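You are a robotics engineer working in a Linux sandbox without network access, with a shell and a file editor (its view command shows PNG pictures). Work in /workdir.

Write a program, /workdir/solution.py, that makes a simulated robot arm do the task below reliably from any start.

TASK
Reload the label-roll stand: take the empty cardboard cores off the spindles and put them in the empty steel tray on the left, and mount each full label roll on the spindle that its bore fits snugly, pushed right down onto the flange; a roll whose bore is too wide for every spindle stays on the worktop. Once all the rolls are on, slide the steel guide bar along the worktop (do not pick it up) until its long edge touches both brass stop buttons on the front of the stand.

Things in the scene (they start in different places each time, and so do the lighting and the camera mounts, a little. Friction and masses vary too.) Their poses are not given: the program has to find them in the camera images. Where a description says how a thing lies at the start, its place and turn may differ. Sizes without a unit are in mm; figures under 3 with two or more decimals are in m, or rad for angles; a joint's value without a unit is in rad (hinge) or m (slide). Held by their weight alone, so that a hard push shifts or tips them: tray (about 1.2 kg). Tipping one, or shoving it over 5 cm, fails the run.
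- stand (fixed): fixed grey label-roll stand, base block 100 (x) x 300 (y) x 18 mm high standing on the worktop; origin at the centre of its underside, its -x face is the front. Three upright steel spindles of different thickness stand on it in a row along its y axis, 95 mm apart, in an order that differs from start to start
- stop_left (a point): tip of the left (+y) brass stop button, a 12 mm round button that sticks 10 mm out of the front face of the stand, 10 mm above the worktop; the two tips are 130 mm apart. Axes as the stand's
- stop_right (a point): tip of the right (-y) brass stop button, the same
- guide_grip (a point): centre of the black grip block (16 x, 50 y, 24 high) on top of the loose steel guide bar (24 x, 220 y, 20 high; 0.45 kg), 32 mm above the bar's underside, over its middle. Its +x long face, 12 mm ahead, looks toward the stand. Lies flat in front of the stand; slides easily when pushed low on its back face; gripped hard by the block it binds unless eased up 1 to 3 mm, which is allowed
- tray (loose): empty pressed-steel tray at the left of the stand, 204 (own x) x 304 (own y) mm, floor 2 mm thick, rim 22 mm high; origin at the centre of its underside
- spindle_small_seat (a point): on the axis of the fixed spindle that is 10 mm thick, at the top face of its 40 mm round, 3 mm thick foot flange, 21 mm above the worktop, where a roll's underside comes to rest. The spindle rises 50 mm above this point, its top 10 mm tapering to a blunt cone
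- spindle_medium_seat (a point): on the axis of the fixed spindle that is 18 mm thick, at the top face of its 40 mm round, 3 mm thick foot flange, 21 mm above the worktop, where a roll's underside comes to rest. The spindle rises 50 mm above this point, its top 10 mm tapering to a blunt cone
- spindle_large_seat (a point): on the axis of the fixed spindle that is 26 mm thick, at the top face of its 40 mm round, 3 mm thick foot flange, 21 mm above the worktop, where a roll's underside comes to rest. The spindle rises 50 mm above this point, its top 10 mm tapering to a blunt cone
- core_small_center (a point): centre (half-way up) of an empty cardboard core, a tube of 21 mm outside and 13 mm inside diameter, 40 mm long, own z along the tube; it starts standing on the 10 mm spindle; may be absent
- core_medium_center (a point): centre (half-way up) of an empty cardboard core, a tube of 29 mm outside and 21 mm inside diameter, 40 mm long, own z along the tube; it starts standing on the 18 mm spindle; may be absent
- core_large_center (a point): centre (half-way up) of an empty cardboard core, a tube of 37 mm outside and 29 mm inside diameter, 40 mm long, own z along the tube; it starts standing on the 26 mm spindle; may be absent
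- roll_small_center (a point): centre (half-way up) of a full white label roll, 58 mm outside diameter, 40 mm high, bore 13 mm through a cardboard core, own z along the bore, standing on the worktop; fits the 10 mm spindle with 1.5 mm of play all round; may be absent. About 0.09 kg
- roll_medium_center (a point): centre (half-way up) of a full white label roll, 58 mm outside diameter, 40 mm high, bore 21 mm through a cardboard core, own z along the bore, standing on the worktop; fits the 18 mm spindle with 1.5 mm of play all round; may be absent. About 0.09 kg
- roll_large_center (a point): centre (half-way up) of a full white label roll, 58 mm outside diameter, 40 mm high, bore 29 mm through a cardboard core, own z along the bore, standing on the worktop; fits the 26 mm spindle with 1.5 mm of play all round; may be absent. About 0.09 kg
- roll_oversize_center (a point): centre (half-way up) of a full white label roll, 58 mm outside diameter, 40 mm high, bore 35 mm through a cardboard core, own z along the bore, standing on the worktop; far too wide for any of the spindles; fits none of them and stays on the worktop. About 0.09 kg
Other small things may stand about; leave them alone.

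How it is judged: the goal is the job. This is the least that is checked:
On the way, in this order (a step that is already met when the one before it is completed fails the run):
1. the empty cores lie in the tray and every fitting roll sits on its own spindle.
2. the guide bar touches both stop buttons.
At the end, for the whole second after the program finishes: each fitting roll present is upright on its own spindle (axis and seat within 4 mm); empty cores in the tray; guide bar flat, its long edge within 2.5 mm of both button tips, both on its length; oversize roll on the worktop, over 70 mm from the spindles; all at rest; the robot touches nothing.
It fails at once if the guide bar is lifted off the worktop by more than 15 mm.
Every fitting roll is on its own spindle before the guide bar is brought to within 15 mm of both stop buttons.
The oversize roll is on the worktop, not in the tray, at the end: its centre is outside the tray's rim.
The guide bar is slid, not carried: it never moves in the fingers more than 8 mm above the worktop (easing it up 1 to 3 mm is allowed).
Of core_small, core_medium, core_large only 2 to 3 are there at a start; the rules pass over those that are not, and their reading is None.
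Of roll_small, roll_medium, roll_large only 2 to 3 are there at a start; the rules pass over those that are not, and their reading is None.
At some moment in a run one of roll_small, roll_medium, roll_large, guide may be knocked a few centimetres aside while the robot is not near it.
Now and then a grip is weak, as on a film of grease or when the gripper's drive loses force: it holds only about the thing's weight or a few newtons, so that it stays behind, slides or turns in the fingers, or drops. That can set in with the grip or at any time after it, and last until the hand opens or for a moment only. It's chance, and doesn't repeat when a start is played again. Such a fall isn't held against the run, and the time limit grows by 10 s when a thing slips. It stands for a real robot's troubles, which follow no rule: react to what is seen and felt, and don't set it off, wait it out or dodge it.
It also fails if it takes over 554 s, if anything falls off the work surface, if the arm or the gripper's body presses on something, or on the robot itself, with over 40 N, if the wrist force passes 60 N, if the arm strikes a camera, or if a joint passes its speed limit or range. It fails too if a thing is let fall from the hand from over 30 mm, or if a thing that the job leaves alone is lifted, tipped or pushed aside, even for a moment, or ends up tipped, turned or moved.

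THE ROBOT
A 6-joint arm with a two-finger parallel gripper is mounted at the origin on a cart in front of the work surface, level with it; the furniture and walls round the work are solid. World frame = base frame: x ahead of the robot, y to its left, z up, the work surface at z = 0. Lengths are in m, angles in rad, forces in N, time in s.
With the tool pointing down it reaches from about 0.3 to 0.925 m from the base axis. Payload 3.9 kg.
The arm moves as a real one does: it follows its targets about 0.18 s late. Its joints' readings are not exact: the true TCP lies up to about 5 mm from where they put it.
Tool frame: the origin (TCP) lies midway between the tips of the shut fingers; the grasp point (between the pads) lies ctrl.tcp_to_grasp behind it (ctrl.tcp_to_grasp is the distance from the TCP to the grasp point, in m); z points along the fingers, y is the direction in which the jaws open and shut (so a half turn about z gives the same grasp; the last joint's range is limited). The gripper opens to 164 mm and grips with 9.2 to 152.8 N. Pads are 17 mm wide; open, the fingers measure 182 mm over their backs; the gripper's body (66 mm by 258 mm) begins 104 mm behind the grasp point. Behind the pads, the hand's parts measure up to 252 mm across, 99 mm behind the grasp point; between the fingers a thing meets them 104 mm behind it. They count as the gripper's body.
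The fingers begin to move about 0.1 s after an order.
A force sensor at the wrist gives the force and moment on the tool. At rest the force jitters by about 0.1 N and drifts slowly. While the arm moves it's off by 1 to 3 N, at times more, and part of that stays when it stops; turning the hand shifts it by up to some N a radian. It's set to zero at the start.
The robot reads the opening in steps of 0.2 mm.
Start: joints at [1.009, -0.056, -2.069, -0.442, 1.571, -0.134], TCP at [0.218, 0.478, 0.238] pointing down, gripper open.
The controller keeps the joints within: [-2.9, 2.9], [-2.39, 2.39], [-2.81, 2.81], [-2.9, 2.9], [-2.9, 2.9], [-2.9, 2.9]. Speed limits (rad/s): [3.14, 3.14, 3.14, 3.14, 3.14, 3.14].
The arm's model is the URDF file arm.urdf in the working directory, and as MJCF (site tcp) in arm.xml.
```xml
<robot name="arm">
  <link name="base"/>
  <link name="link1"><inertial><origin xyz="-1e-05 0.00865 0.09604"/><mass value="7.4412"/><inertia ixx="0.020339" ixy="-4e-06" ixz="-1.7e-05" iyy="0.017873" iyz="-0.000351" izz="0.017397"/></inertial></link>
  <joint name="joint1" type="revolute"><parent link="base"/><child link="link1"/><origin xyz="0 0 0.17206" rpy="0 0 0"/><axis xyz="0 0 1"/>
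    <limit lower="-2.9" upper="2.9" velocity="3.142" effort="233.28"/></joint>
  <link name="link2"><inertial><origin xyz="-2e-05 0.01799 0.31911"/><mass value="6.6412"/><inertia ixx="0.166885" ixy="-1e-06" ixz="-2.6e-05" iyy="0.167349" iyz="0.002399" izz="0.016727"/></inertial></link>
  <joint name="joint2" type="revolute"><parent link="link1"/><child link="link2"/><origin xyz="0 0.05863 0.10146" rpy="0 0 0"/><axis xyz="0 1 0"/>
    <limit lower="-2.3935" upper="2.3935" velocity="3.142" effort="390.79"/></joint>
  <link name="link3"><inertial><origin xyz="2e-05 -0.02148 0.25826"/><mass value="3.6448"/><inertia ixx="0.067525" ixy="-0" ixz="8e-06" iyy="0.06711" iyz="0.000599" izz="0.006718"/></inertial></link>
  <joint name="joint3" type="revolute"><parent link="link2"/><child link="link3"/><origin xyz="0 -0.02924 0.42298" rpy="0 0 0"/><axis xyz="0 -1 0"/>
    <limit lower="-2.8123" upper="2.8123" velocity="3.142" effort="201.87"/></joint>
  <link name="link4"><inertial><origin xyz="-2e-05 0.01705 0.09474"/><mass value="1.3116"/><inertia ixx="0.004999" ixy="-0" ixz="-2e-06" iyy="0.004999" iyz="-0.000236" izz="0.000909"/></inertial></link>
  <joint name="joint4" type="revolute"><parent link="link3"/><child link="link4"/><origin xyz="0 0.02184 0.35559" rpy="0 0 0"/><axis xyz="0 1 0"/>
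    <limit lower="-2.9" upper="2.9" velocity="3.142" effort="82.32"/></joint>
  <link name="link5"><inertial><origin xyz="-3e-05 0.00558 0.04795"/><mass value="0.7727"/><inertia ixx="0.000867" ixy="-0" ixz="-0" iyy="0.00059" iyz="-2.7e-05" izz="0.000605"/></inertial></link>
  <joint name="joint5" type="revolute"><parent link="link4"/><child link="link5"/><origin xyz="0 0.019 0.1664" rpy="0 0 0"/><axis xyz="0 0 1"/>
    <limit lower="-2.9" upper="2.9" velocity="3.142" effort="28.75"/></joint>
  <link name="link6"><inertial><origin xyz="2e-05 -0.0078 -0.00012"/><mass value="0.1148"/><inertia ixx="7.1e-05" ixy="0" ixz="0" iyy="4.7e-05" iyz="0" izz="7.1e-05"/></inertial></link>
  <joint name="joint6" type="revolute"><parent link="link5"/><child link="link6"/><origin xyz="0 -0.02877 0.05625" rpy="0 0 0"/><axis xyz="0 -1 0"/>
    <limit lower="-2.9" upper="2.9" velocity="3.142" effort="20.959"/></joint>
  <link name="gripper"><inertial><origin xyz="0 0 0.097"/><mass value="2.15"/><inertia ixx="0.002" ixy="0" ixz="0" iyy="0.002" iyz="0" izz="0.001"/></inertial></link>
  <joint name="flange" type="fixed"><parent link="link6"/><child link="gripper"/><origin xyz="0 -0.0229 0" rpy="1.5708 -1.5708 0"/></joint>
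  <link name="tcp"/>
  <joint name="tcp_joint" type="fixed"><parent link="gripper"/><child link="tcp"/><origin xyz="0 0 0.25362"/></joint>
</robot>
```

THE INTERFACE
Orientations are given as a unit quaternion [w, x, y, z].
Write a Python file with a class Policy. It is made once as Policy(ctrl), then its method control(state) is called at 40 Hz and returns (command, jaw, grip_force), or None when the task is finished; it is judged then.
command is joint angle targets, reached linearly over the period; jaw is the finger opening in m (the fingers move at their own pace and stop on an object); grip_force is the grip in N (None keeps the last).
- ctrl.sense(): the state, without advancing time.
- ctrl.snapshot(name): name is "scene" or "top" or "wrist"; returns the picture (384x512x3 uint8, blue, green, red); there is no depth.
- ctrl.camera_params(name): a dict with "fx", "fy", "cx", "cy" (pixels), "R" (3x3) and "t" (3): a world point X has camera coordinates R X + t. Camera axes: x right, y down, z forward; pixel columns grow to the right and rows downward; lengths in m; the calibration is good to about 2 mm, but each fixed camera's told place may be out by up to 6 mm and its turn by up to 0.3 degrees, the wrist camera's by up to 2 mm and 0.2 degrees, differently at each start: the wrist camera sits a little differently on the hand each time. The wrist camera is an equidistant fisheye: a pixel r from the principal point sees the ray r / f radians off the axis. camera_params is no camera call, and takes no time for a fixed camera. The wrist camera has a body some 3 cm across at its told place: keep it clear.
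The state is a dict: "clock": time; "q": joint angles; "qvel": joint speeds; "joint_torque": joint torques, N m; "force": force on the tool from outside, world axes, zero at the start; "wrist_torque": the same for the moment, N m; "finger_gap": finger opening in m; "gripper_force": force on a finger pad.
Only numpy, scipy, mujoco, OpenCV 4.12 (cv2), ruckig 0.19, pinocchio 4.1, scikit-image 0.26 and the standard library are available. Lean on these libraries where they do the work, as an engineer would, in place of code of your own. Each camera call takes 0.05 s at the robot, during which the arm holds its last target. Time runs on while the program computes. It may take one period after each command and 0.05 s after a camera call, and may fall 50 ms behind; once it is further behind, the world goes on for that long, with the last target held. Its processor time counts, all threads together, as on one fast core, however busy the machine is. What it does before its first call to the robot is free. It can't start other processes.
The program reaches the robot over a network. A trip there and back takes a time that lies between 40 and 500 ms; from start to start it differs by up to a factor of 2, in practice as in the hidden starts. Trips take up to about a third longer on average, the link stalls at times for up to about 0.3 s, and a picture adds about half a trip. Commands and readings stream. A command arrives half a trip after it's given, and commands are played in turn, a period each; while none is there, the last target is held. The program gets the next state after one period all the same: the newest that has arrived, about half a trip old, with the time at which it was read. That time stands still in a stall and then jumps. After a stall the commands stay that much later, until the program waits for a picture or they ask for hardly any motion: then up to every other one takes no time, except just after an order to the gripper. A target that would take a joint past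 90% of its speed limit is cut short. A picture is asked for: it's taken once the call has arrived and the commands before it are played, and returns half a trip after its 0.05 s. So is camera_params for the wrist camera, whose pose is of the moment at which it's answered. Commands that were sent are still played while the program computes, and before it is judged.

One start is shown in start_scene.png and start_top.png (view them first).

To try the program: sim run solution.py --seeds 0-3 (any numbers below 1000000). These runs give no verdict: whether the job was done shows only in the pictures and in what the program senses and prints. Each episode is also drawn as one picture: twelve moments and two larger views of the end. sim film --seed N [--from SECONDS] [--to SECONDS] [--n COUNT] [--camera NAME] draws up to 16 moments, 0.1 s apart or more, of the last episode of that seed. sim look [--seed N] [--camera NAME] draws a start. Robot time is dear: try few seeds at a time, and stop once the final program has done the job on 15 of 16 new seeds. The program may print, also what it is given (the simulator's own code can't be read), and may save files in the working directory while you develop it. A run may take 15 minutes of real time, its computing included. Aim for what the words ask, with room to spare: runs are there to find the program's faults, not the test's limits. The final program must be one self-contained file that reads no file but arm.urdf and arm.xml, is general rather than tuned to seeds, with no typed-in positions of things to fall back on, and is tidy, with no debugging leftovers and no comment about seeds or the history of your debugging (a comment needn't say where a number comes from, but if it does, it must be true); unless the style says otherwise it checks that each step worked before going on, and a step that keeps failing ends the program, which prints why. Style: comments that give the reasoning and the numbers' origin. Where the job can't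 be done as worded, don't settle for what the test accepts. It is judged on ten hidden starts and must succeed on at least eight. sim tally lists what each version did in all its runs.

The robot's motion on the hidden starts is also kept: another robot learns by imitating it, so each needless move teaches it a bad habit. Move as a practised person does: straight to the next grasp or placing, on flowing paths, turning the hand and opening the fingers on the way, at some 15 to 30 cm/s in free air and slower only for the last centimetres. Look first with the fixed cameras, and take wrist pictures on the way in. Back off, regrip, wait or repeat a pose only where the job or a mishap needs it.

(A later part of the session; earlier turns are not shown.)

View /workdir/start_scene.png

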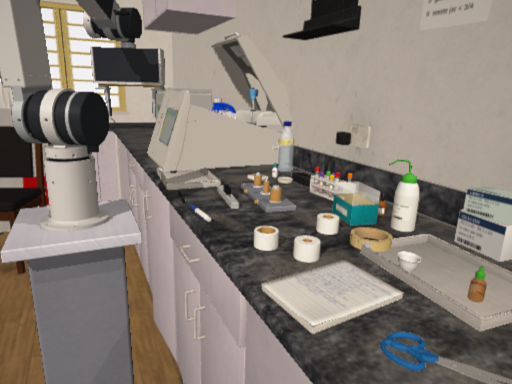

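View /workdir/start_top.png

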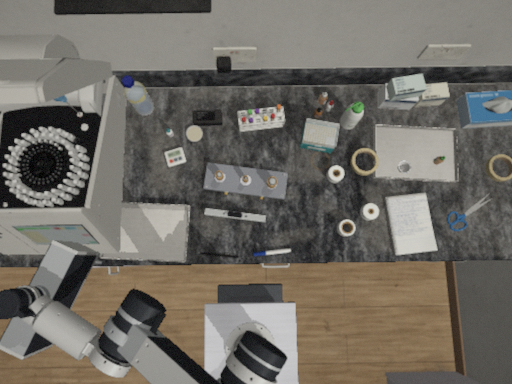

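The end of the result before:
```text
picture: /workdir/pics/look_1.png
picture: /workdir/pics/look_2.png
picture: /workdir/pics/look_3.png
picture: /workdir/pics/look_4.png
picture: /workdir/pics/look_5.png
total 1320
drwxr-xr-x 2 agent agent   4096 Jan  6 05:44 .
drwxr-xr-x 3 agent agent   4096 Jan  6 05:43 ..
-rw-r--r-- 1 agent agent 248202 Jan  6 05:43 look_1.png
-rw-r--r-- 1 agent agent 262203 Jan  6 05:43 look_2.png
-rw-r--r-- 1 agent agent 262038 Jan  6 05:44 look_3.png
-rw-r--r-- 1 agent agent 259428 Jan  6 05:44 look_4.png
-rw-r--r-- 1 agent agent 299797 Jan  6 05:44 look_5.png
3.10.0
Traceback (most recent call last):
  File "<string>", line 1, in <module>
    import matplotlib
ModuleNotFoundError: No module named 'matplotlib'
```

```bash
cd /workdir; for s in 0 1 2 3 4 5; do sim look --seed $s --camera top; done; python3 -c "
import cv2,numpy as np
ims=[cv2.imread(f'pics/look_{i}.png') for i in range(1,12)]
print([i.shape for i in ims])
cv2.imwrite('a.png',np.vstack([np.hstack(ims[0:3]),np.hstack([ims[3],ims[4],ims[4]])]))
cv2.imwrite('b.png',np.vstack([np.hstack(ims[5:8]),np.hstack(ims[8:11])]))
"
```

View /workdir/a.png

View /workdir/b.png

```text
picture: /workdir/pics/look_6.png
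picture: /workdir/pics/look_7.png
picture: /workdir/pics/look_8.png
picture: /workdir/pics/look_9.png
picture: /workdir/pics/look_10.png
picture: /workdir/pics/look_11.png
[(384, 512, 3), (384, 512, 3), (384, 512, 3), (384, 512, 3), (384, 512, 3), (384, 512, 3), (384, 512, 3), (384, 512, 3), (384, 512, 3), (384, 512, 3), (384, 512, 3)]
```

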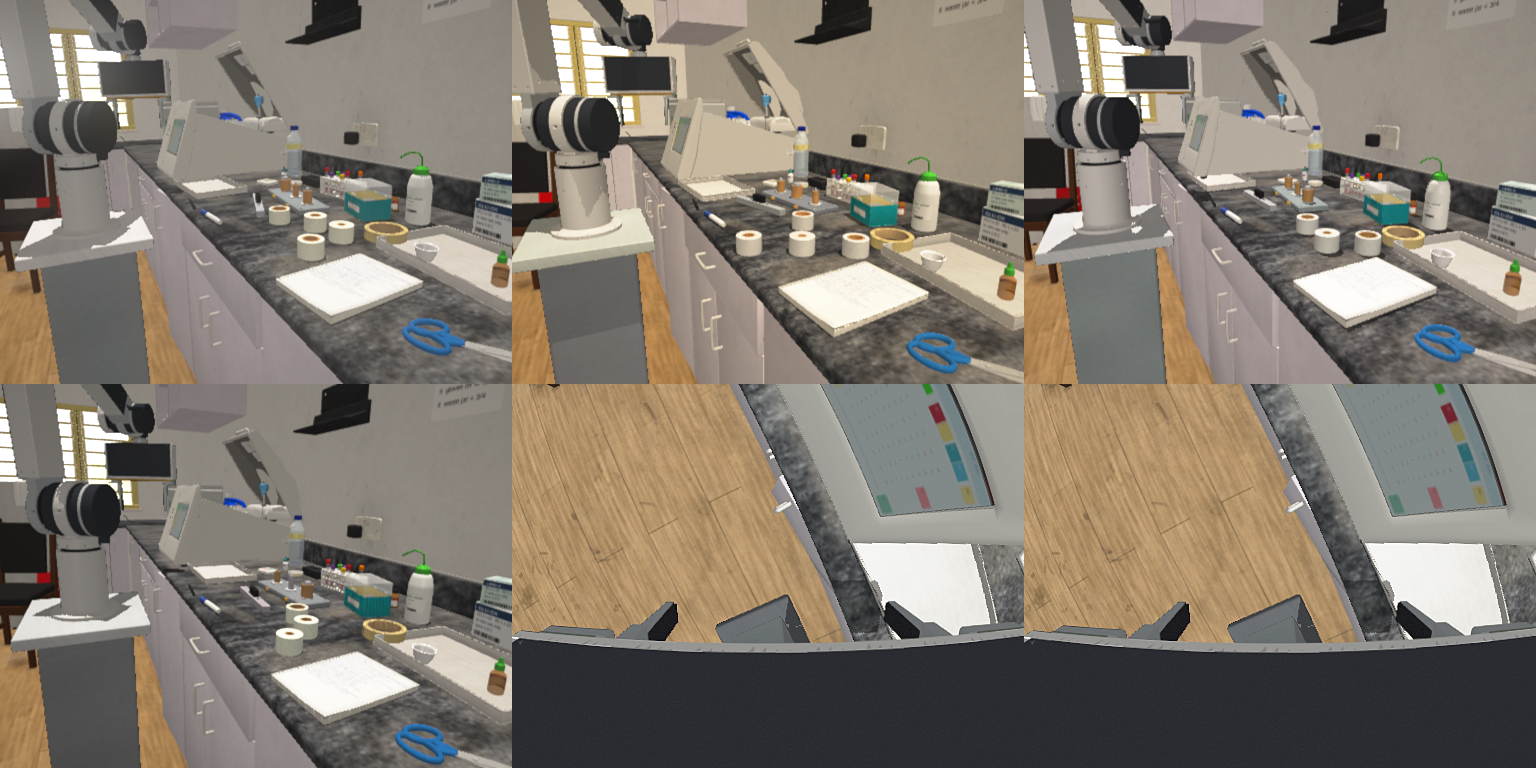

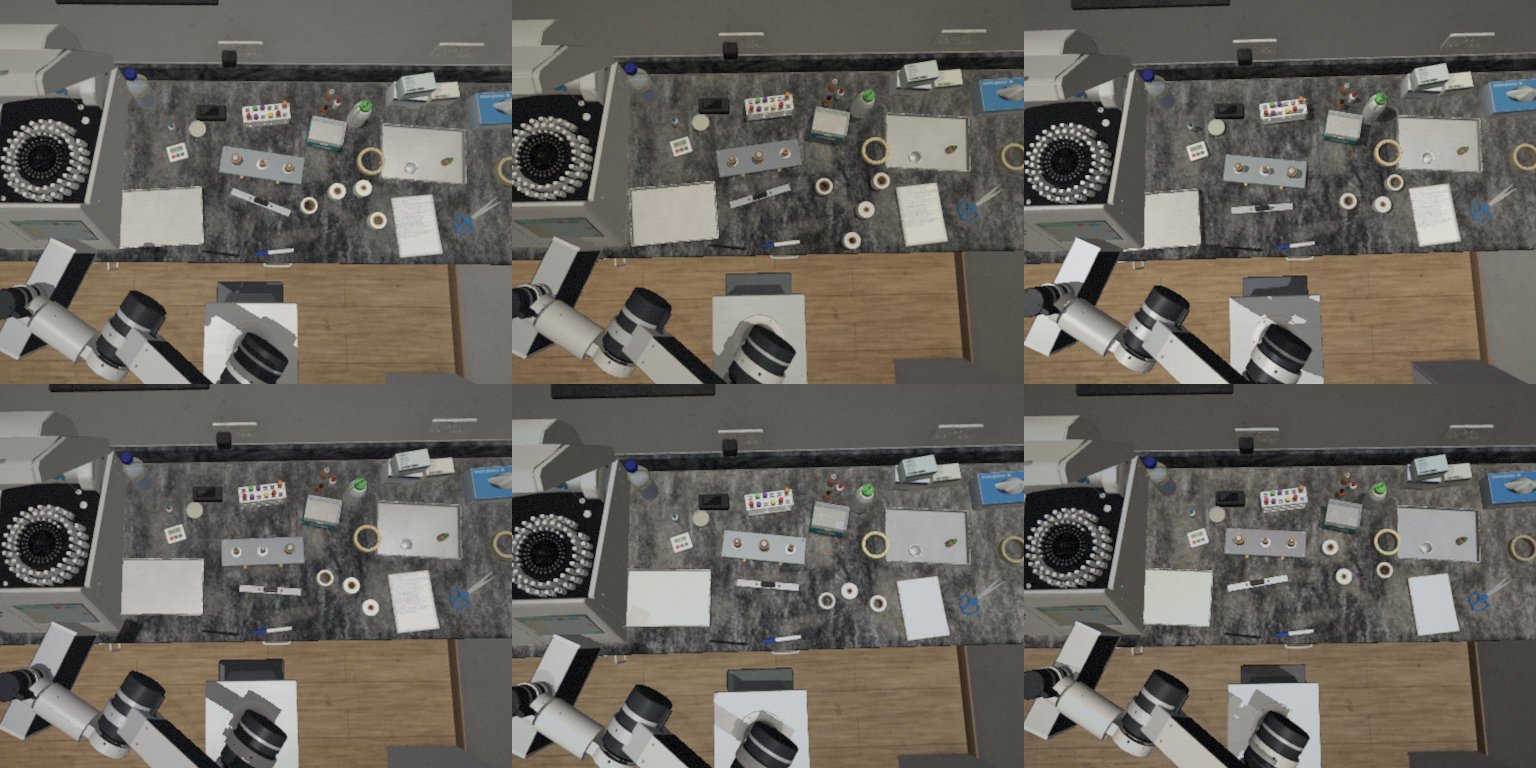

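```bash
cd /workdir; mkdir -p dev data; cat > dev/probe0.py <<'E'
import numpy as np, pickle, time, os
class Policy:
    def __init__(s, ctrl):
        s.c=ctrl
        print([a for a in dir(ctrl) if not a.startswith('_')], ctrl.tcp_to_grasp)
        st=ctrl.sense(); print(st)
        d={'st':st}
        for n in ('top','scene','wrist'):
            d[n]=(ctrl.snapshot(n),ctrl.camera_params(n)); print(n,d[n][1], ctrl.sense()['clock'])
        pickle.dump(d,open('data/p0_%d.pkl'%(time.time()*1000),'wb'))
        s.n=0
    def control(s,st):
        s.n+=1
        print(st['clock'],st['q'])
        if s.n>5: return None
        return st['q'],0.1,20
E
sim run dev/probe0.py --seeds 0; ls data pics
```

```text
seed 0: ran (4.4 s)
  peaks (forces smoothed over 0.04 s; joint_speed as a share of its limit): {'wrist_N': 0.04, 'joint_speed': 0.0}
  printed:
    ['PlanningError', 'camera_params', 'sense', 'snapshot', 'tcp_to_grasp'] 0.0115
    {'clock': 0.0, 'q': array([ 1.00879899, -0.05623296, -2.06895895, -0.44137377,  1.57080083,
           -0.13420323]), 'qvel': array([ 1.78732664e-03, -1.31445305e-03, -2.48217442e-03, -1.42334957e-03,
           -2.46592537e-03,  8.75434150e-05]), 'joint_torque': array([ 3.20482650e-03, -3.13539473e+01,  3.33357790e+01, -7.82015013e+00,
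           -6.87744308e-03,  1.67729614e-03]), 'force': array([0., 0., 0.]), 'wrist_torque': array([-3.56565550e-05, -5.01699120e-04,  3.03483015e-04]), 'gripper_force': 0.0, 'finger_gap': 0.16400800000000001}
    top {'fx': 380.97227226488735, 'fy': 380.97227226488735, 'cx': 249.04469842364568, 'cy': 194.9138493111459, 'R': array([[ 0.0026213 , -0.99999429,  0.00213404],
           [-0.98816043, -0.00291764, -0.15339636],
           [ 0.15340171, -0.00170667, -0.98816244]]), 't': array([0.00637656, 0.52352517, 1.29135953])} 0.5167
    scene {'fx': 363.2747932577654, 'fy': 363.2747932577654, 'cx': 254.63752047347708, 'cy': 189.95092352657213, 'R': array([[ 0.90974938, -0.41400226, -0.03095478],
           [-0.11908109, -0.18879158, -0.97477045],
           [ 0.39771317,  0.89048294, -0.22105286]]), 't': array([-0.45932547,  0.1133341 ,  0.99914646])} 1.3333
    wrist {'fx': 321.78804724785925, 'fy': 321.78804724785925, 'cx': 254.75923613980652, 'cy': 192.97120954834418, 'R': array([[ 9.09164056e-01, -4.16437633e-01, -6.45059623e-04],
           [-4.04302280e-01, -8.83039334e-01,  2.38288062e-01],
           [-9.98017296e-02, -2.16382142e-01, -9.71194308e-01]]), 't': array([0.01272995, 0.47946202, 0.60366534])} 2.5333
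    2.5333 [ 1.00880133 -0.05630001 -2.06890439 -0.44137462  1.57080131 -0.13419904]
    2.5417 [ 1.00879791 -0.05630122 -2.06890286 -0.44137321  1.57080204 -0.13419723]
    2.5667 [ 1.00879966 -0.05630167 -2.0689036  -0.4413747   1.57079955 -0.1342011 ]
    2.5917 [ 1.0088005  -0.05630007 -2.06890258 -0.44137346  1.57080063 -0.1341993 ]
    2.6167 [ 1.00879893 -0.05629914 -2.06890352 -0.44137364  1.57079993 -0.13419986]
    2.6417 [ 1.00880023 -0.05630107 -2.06890369 -0.44137417  1.57080172 -0.13419983]
seed 0 drawn, picture: /workdir/pics/film_1_0.png
1 run
data:
p0_1799214291932.pkl

pics:
film_1_0.png
look_1.png
look_10.png
look_11.png
look_2.png
look_3.png
look_4.png
look_5.png
look_6.png
look_7.png
look_8.png
look_9.png
```

```bash
cd /workdir; cat > dev/k.py <<'E'
import numpy as np, mujoco, pickle, glob, cv2
np.set_printoptions(precision=4,suppress=True,linewidth=150)
m=mujoco.MjModel.from_xml_path('arm.xml'); d=mujoco.MjData(m)
def fk(q):
    d.qpos[:]=q; mujoco.mj_kinematics(m,d); return d.site_xpos[0].copy(), d.site_xmat[0].reshape(3,3).copy()
E
python3 -c "
import sys; sys.path.insert(0,'dev')
from k import *
D=pickle.load(open(glob.glob('data/p0*')[0],'rb'))
p,R=fk(D['st']['q']); print(p,R)
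for n in ('top','scene','wrist'):
    c=D[n][1]; print(n,-c['R'].T@c['t'])
c=D['wrist'][1]; C=-c['R'].T@c['t']
print(R.T@(C-p)); print(R.T@c['R'].T)
im,c=D['top']
# ortho
res=.001
X,Y=np.meshgrid(np.arange(.95,.2,-res),np.arange(.7,-.7,-res),indexing='ij')
P=np.stack([X,Y,0*X+0.0],-1)@c['R'].T+c['t']
u=(P[...,0]/P[...,2]*c['fx']+c['cx']).astype('f4');v=(P[...,1]/P[...,2]*c['fy']+c['cy']).astype('f4')
o=cv2.remap(im,u,v,cv2.INTER_CUBIC)
for x in np.arange(.3,.95,.1): cv2.line(o,(0,int((.95-x)/res)),(20,int((.95-x)/res)),(0,0,255));cv2.putText(o,'%.1f'%x,(22,int((.95-x)/res)),0,.5,(0,0,255))
for y in np.arange(-.6,.7,.1): cv2.line(o,(int((.7-y)/res),0),(int((.7-y)/res),20),(0,0,255));cv2.putText(o,'%.1f'%y,(int((.7-y)/res),32),0,.5,(0,0,255))
cv2.imwrite('a.png',o)
cv2.imwrite('b.png',cv2.resize(D['scene'][0],None,fx=3,fy=3,interpolation=cv2.INTER_CUBIC))
"
```

View /workdir/a.png

View /workdir/b.png

View /workdir/pics/film_1_0.png

```text
[0.2177 0.4776 0.2383] [[ 0.4149  0.9099 -0.0003]
 [ 0.9099 -0.4149 -0.0005]
 [-0.0006 -0.0001 -1.    ]]
top [0.3192 0.0101 1.3564]
scene [ 0.034  -1.0585  0.3171]
wrist [0.2425 0.5593 0.472 ]
[ 0.0845 -0.0114 -0.2337]
[[-0.0017 -0.9713 -0.2378]
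 [ 1.     -0.0015 -0.001 ]
 [ 0.0006 -0.2378  0.9713]]
```

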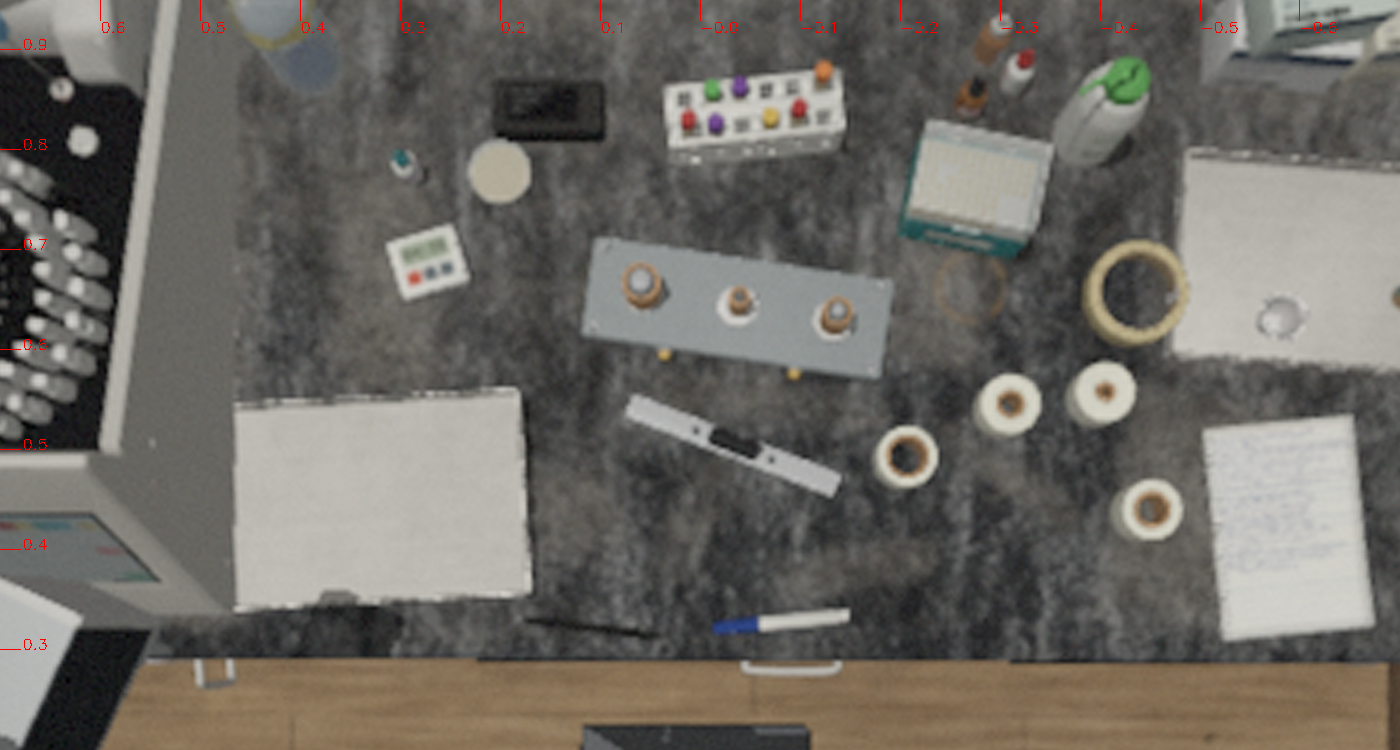

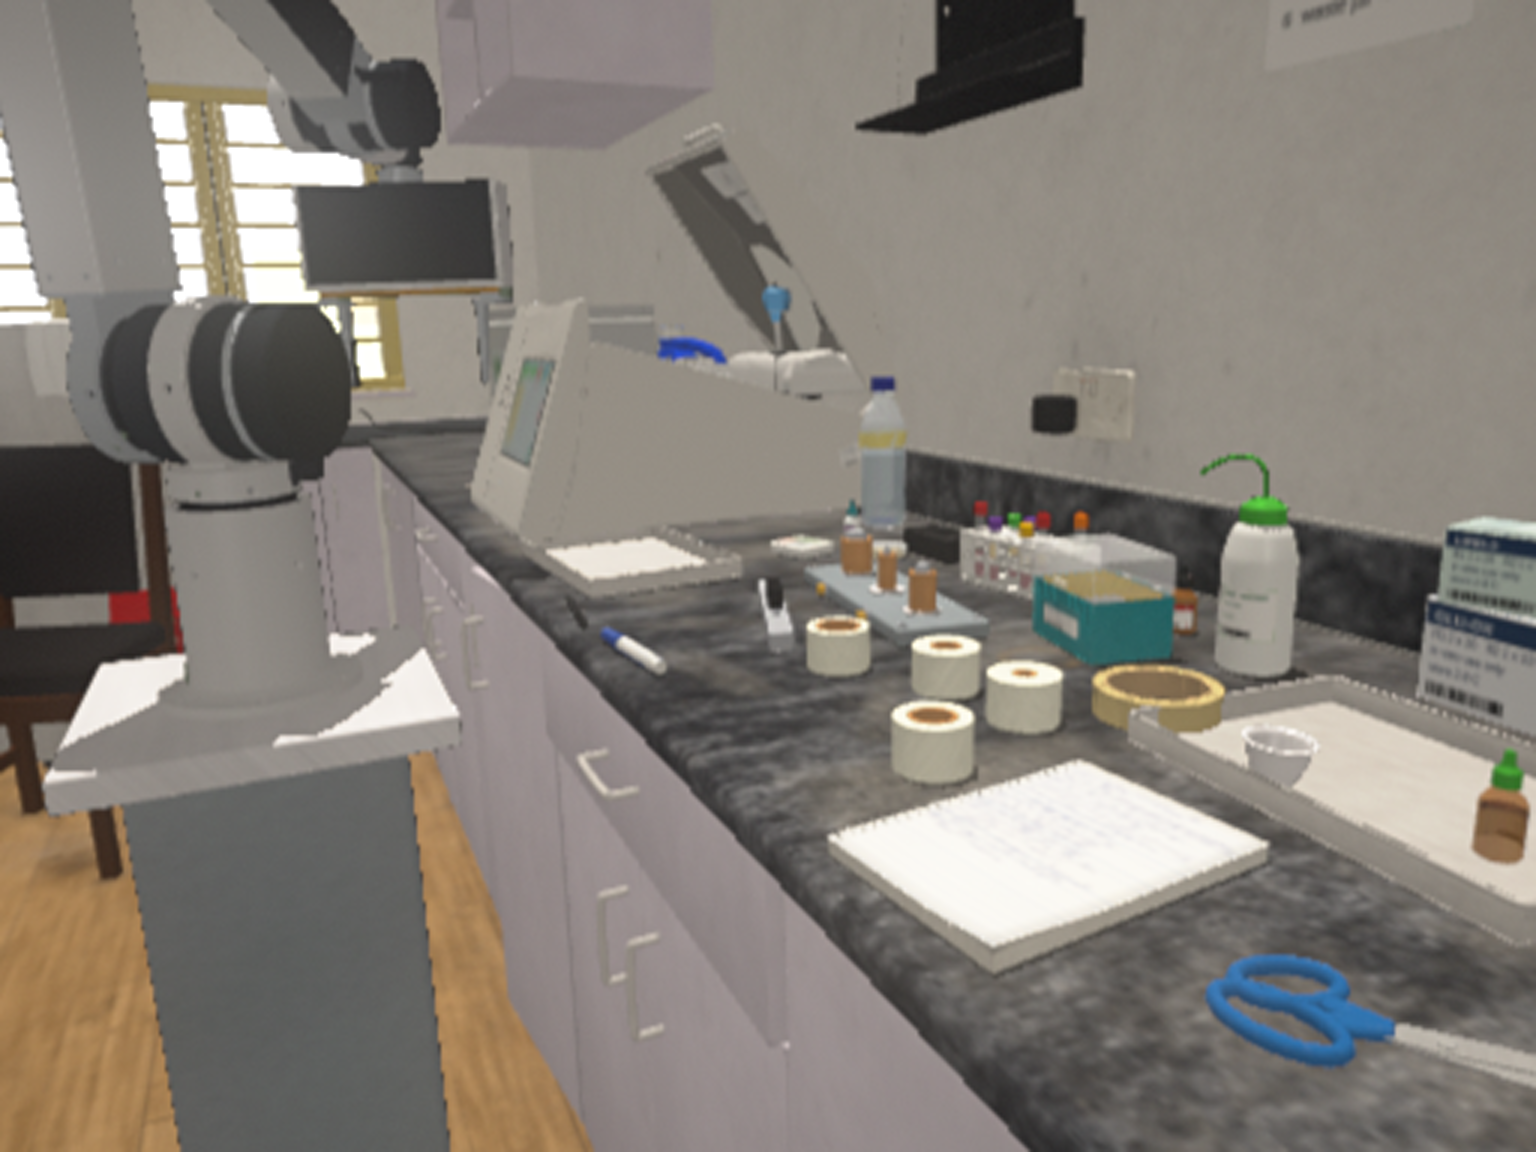

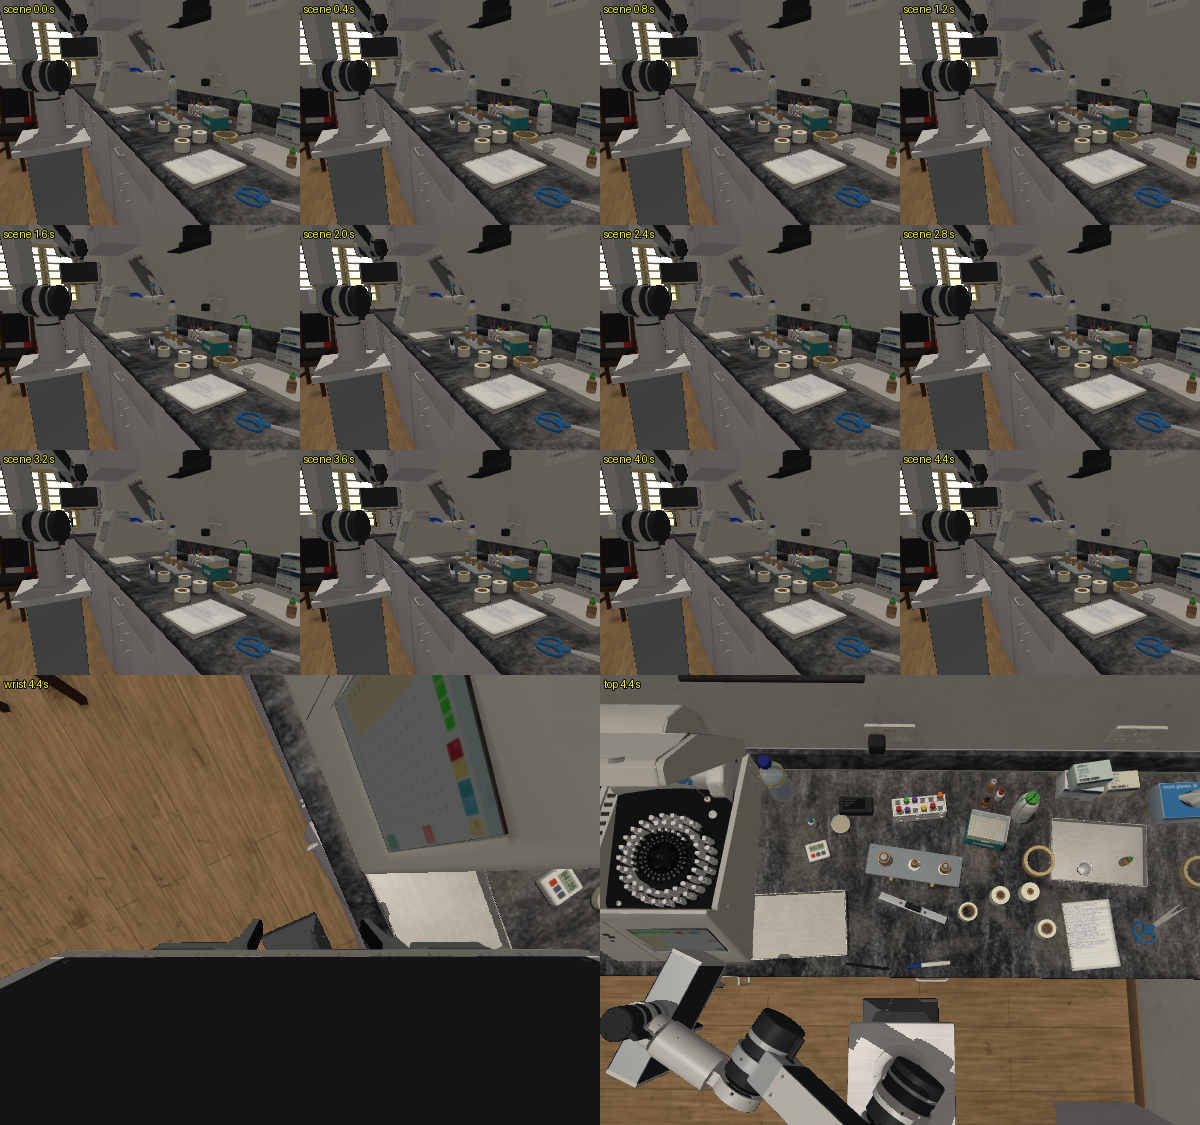

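```bash
cd /workdir; mkdir -p looks; time (for s in $(seq 0 39); do f=$(sim look --seed $s --camera top | awk '{print $2}'); mv $f looks/top_$s.png; done)
cat > dev/reg.py <<'E'
# approximate camera of each still picture, by matching the worktop to a picture whose camera is known
import sys; sys.path.insert(0,'dev')
from k import *
D=pickle.load(open(glob.glob('data/p0*')[0],'rb')); im0,c0=D['top']
print(np.abs(im0.astype(int)-cv2.imread('looks/top_0.png')).mean())
sift=cv2.SIFT_create(contrastThreshold=0.01)
def feat(im):
    g=cv2.resize(cv2.cvtColor(im,cv2.COLOR_BGR2GRAY),None,fx=2,fy=2,interpolation=cv2.INTER_CUBIC)
    k,dd=sift.detectAndCompute(g,None); return (np.array([x.pt for x in k])+.5)/2-.5,dd
p0,d0=feat(im0); C=-c0['R'].T@c0['t']
r=np.c_[(p0[:,0]-c0['cx'])/c0['fx'],(p0[:,1]-c0['cy'])/c0['fy'],np.ones(len(p0))]@c0['R']; W=C+r*(-C[2]/r[:,2:])
ok=(W[:,0]>.3)&(W[:,0]<.95)&(W[:,1]<.45); W=W[ok]; d0=d0[ok]
out={}
for f in glob.glob('looks/top_*.png'):
    s=int(f.split('_')[1][:-4]); im=cv2.imread(f); p,dd=feat(im)
    ms=[a for a,b in cv2.BFMatcher().knnMatch(d0,dd,2) if a.distance<.8*b.distance]
    K=np.array([[c0['fx'],0,c0['cx']],[0,c0['fy'],c0['cy']],[0,0,1]])
    ok,rv,tv,inl=cv2.solvePnPRansac(W[[a.queryIdx for a in ms]],p[[a.trainIdx for a in ms]],K,None,cv2.Rodrigues(c0['R'])[0],c0['t'].copy().reshape(3,1),True,reprojectionError=1.,iterationsCount=500)
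    c=dict(c0,R=cv2.Rodrigues(rv)[0],t=tv.ravel()); out[s]=(im,c)
pickle.dump(out,open('data/tops.pkl','wb'))
res=.0025; T=[]
for s in sorted(out):
    im,c=out[s]
    X,Y=np.meshgrid(np.arange(.85,.27,-res),np.arange(.52,-.52,-res),indexing='ij')
    P=np.stack([X,Y,0*X],-1)@c['R'].T+c['t']
    o=cv2.remap(im,(P[...,0]/P[...,2]*c['fx']+c['cx']).astype('f4'),(P[...,1]/P[...,2]*c['fy']+c['cy']).astype('f4'),cv2.INTER_CUBIC)
    cv2.putText(o,str(s),(2,15),0,.6,(0,0,255),2); T.append(o)
for k,n in enumerate('ab'): cv2.imwrite(n+'.png',np.vstack([np.hstack(T[k*20+i*4:k*20+i*4+4]) for i in range(5)]))
E
python3 dev/reg.py
```

View /workdir/a.png

View /workdir/b.png

```text
1.9780832926432292

real	2m7.049s
user	0m1.494s
sys	0m0.431s
```

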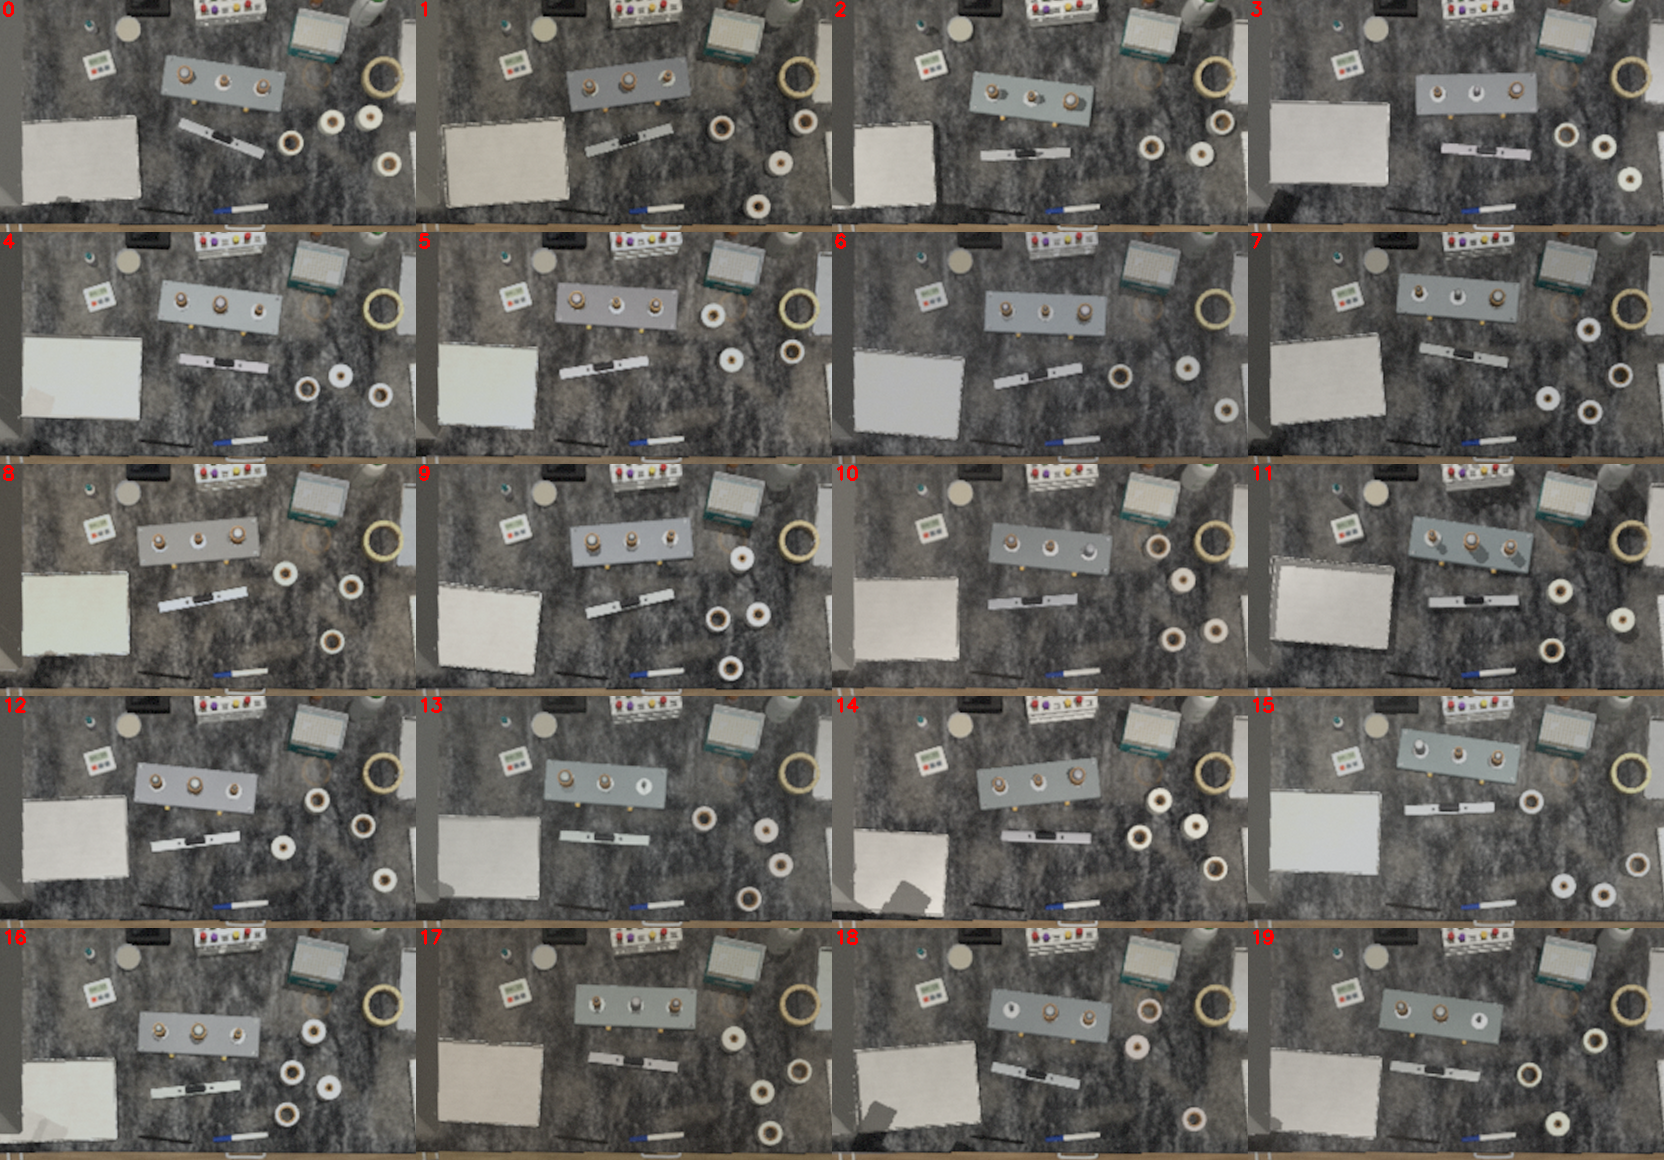

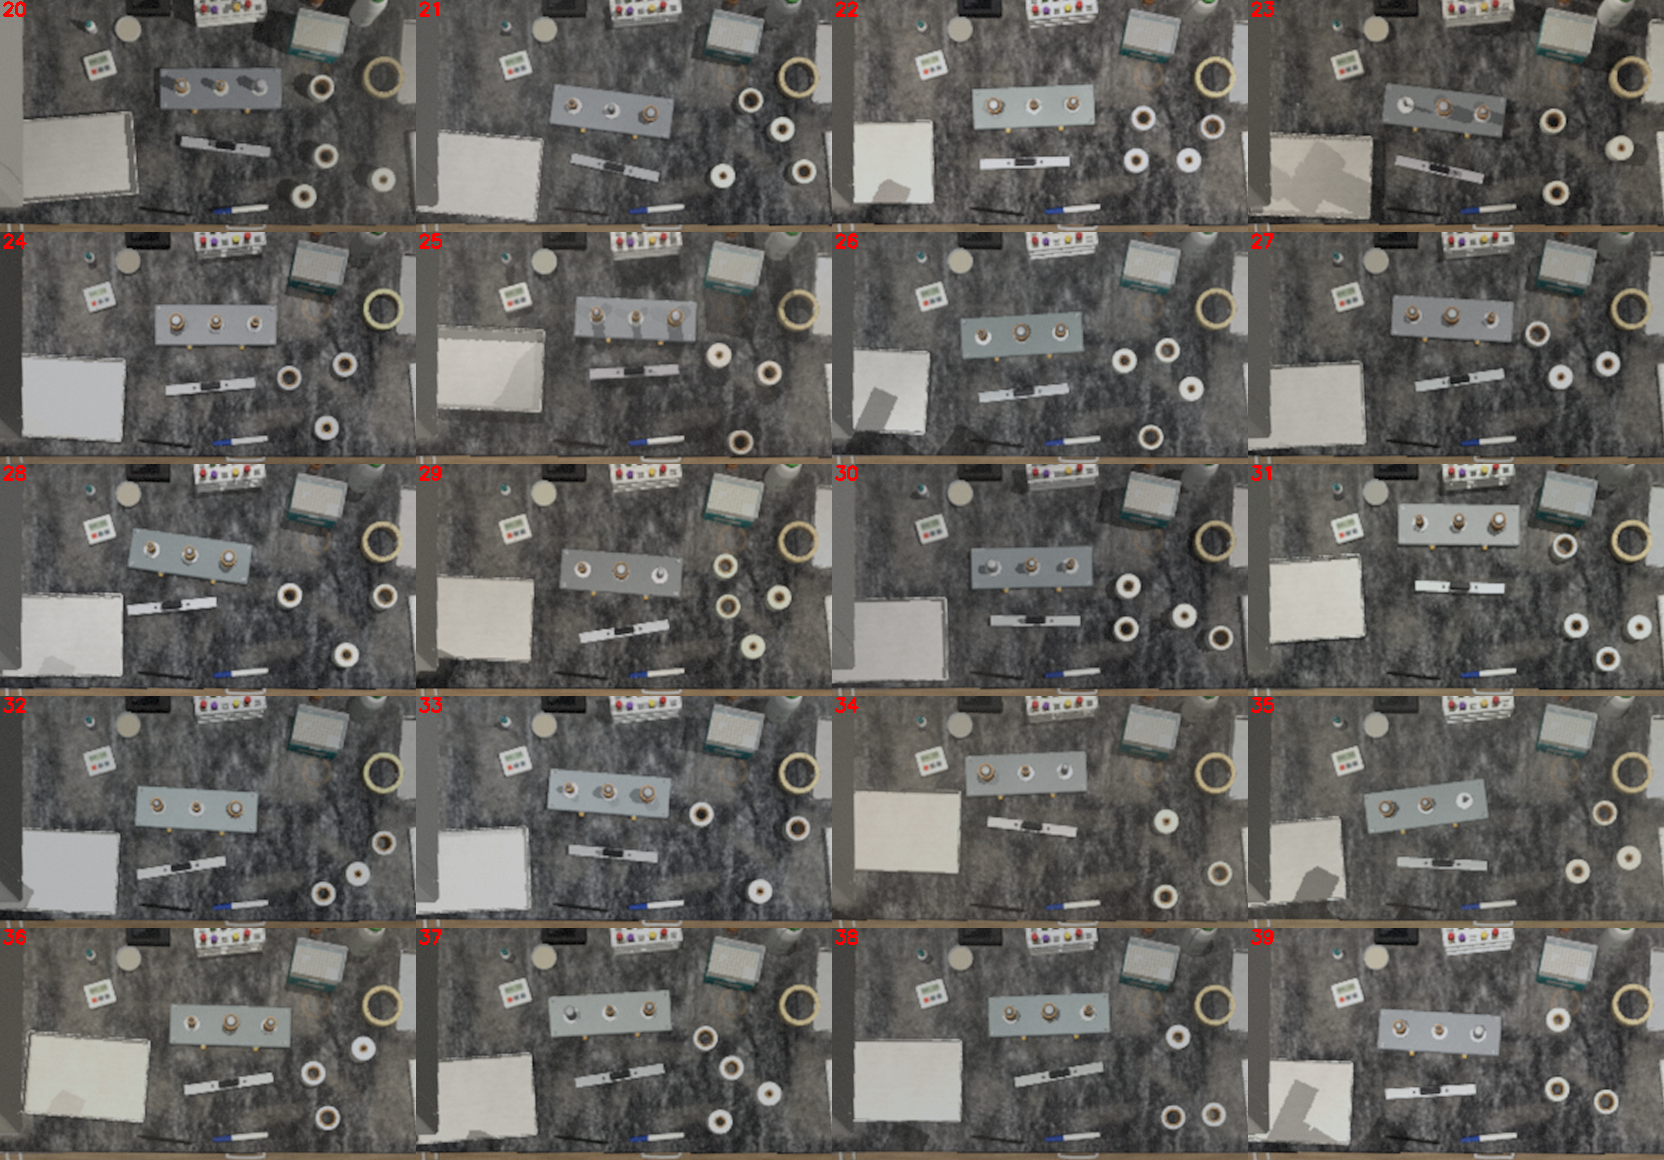

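```bash
cd /workdir; cat > dev/probe1.py <<'E'
import numpy as np, pickle, time, os, mujoco
from scipy.spatial.transform import Rotation as Rot
m=mujoco.MjModel.from_xml_path('arm.xml'); d=mujoco.MjData(m)
def fk(q):
    d.qpos[:]=q; mujoco.mj_kinematics(m,d); mujoco.mj_comPos(m,d); return d.site_xpos[0].copy(), d.site_xmat[0].reshape(3,3).copy()
def RR(a): c,s=np.cos(a),np.sin(a); return np.array([[c,s,0],[s,-c,0],[0,0,-1]])
def ik(x,q):
    q=q.copy(); J=np.zeros((6,6))
    for i in range(4):
        p,R=fk(q); mujoco.mj_jacSite(m,d,J[:3],J[3:],0)
        q+=np.linalg.solve(J,np.r_[x[:3]-p,Rot.from_matrix(RR(x[3])@R.T).as_rotvec()])
    return q
class Policy:
    def __init__(s,c):
        s.c=c; s.st=c.sense(); s.q=s.st['q'].copy(); p,R=fk(s.q); s.x=np.r_[p,np.arctan2(R[1,0],R[0,0])]
        s.jaw=.164; s.f=15; s.log=[]; s.pics=[]; s.g=s.run()
    def control(s,st):
        s.st=st
        try: next(s.g)
        except StopIteration:
            pickle.dump((s.log,s.pics),open('data/p1.pkl','wb')); return None
        s.q=ik(s.x,s.q); s.log.append((dict(st),s.x.copy(),s.q.copy(),s.jaw)); return s.q,s.jaw,s.f
    def mv(s,*g,v=.15):
        g=np.array(g); a=s.x.copy(); T=max(.5,np.linalg.norm(g[:3]-a[:3])/v,abs(g[3]-a[3])/.9); n=int(T*40)
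        for i in range(1,n+1):
            t=i/n; s.x=a+(g-a)*(10*t**3-15*t**4+6*t**5); yield
    def w(s,T):
        for i in range(int(T*40)): yield
    def pic(s,name,cam='wrist',par=True):
        t0=s.c.sense()['clock']; im=s.c.snapshot(cam); st=s.c.sense(); p=s.c.camera_params(cam) if par else None
        s.pics.append((name,cam,im,st,p,s.x.copy(),len(s.log))); print(name,t0,st['clock'],s.c.sense()['clock'])
    def run(s):
        s.pic('start'); s.jaw=.06
        yield from s.mv(.637,.06,.13,0); s.pic('imm',par=False)
        yield from s.w(.6); s.pic('stand0')
        s.pic('top1','top'); s.pic('scene1','scene')
        yield from s.mv(.637,-.036,.09,0); yield from s.w(.6); s.pic('stand1')
        yield from s.mv(.637,.06,.11,-1.57); yield from s.w(.6); s.pic('stand2')
        s.jaw=.12
        yield from s.mv(.47,-.036,.08,-.3); yield from s.w(.6); s.pic('bar')
        s.jaw=0
        yield from s.mv(.40,-.12,.06,0)
        yield from s.mv(.40,-.12,.008,0); yield from s.w(.6); s.pic('shut')
        f0=s.st['force'].copy()
        while s.st['force'][2]-f0[2]<3 and s.x[2]>-.008: s.x[2]-=.002/40; yield
        yield from s.w(1.)
        s.jaw=.0
        yield from s.mv(.40,-.12,.09,0); s.jaw=.085
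        yield from s.mv(.538,-.3015,.08,0); yield from s.w(.6); s.pic('roll')
        yield from s.mv(.538,-.3015,.016,0); yield from s.w(.6); s.pic('rolllow')
        s.jaw=.04; yield from s.w(1.2); s.pic('held0')
        yield from s.mv(.538,-.3015,.11,0)
        yield from s.mv(.625,-.131,.105,0); yield from s.w(.6); s.pic('held1'); s.pic('scene2','scene')
        yield from s.mv(.595,-.131,.105,0); yield from s.w(.6); s.pic('held2')
        yield from s.mv(.538,-.3015,.11,0)
        yield from s.mv(.538,-.3015,.02,0); yield from s.w(.6)
        for i in range(80): s.x[2]-=.005/40; yield
        yield from s.w(1.); s.jaw=.085; yield from s.w(1.)
E
sim run dev/probe1.py --seeds 0
python3 -c "
import sys; sys.path.insert(0,'dev')
from k import *
log,pics=pickle.load(open('data/p1.pkl','rb'))
T=[]
for n,cam,im,st,c,x,i in pics:
    p,R=fk(st['q'])
    if cam=='wrist' and c: C=-c['R'].T@c['t']; print(n,1e3*(p-x[:3]),1e3*R.T@(C-p),(R.T@c['R'].T)[:,2],st['finger_gap'])
    else: print(n,1e3*(p-x[:3]))
    im=im.copy();cv2.putText(im,n,(5,375),0,.7,(0,0,255),2);T.append(im)
T=T[1:]+[T[0]]*3
cv2.imwrite('a.png',np.vstack([np.hstack(T[i*3:i*3+3]) for i in range(5)]))
"
```

View /workdir/a.png

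```text
seed 0: stopped at 27.97 s: the force at the wrist passed 60 N (27.97 s)
  peaks (forces smoothed over 0.04 s; joint_speed as a share of its limit): {'wrist_N': 60.66, 'joint_speed': 0.58}
  printed:
    start 0.0 0.5167 1.0167
    imm 5.0583 5.7667 5.7667
    stand0 6.425 7.1667 7.775
    top1 7.775 8.4833 8.4833
    scene1 8.4833 9.2333 9.2333
    stand1 10.5083 11.225 11.775
    stand2 14.125 14.85 15.35
    bar 17.3333 18.0917 18.55
    shut 20.3917 21.2 21.75
seed 0 drawn, picture: /workdir/pics/film_2_0.png
1 run
Traceback (most recent call last):
  File "<string>", line 4, in <module>
    log,pics=pickle.load(open('data/p1.pkl','rb'))
                         ~~~~^^^^^^^^^^^^^^^^^^^^
FileNotFoundError: [Errno 2] No such file or directory: 'data/p1.pkl'
```

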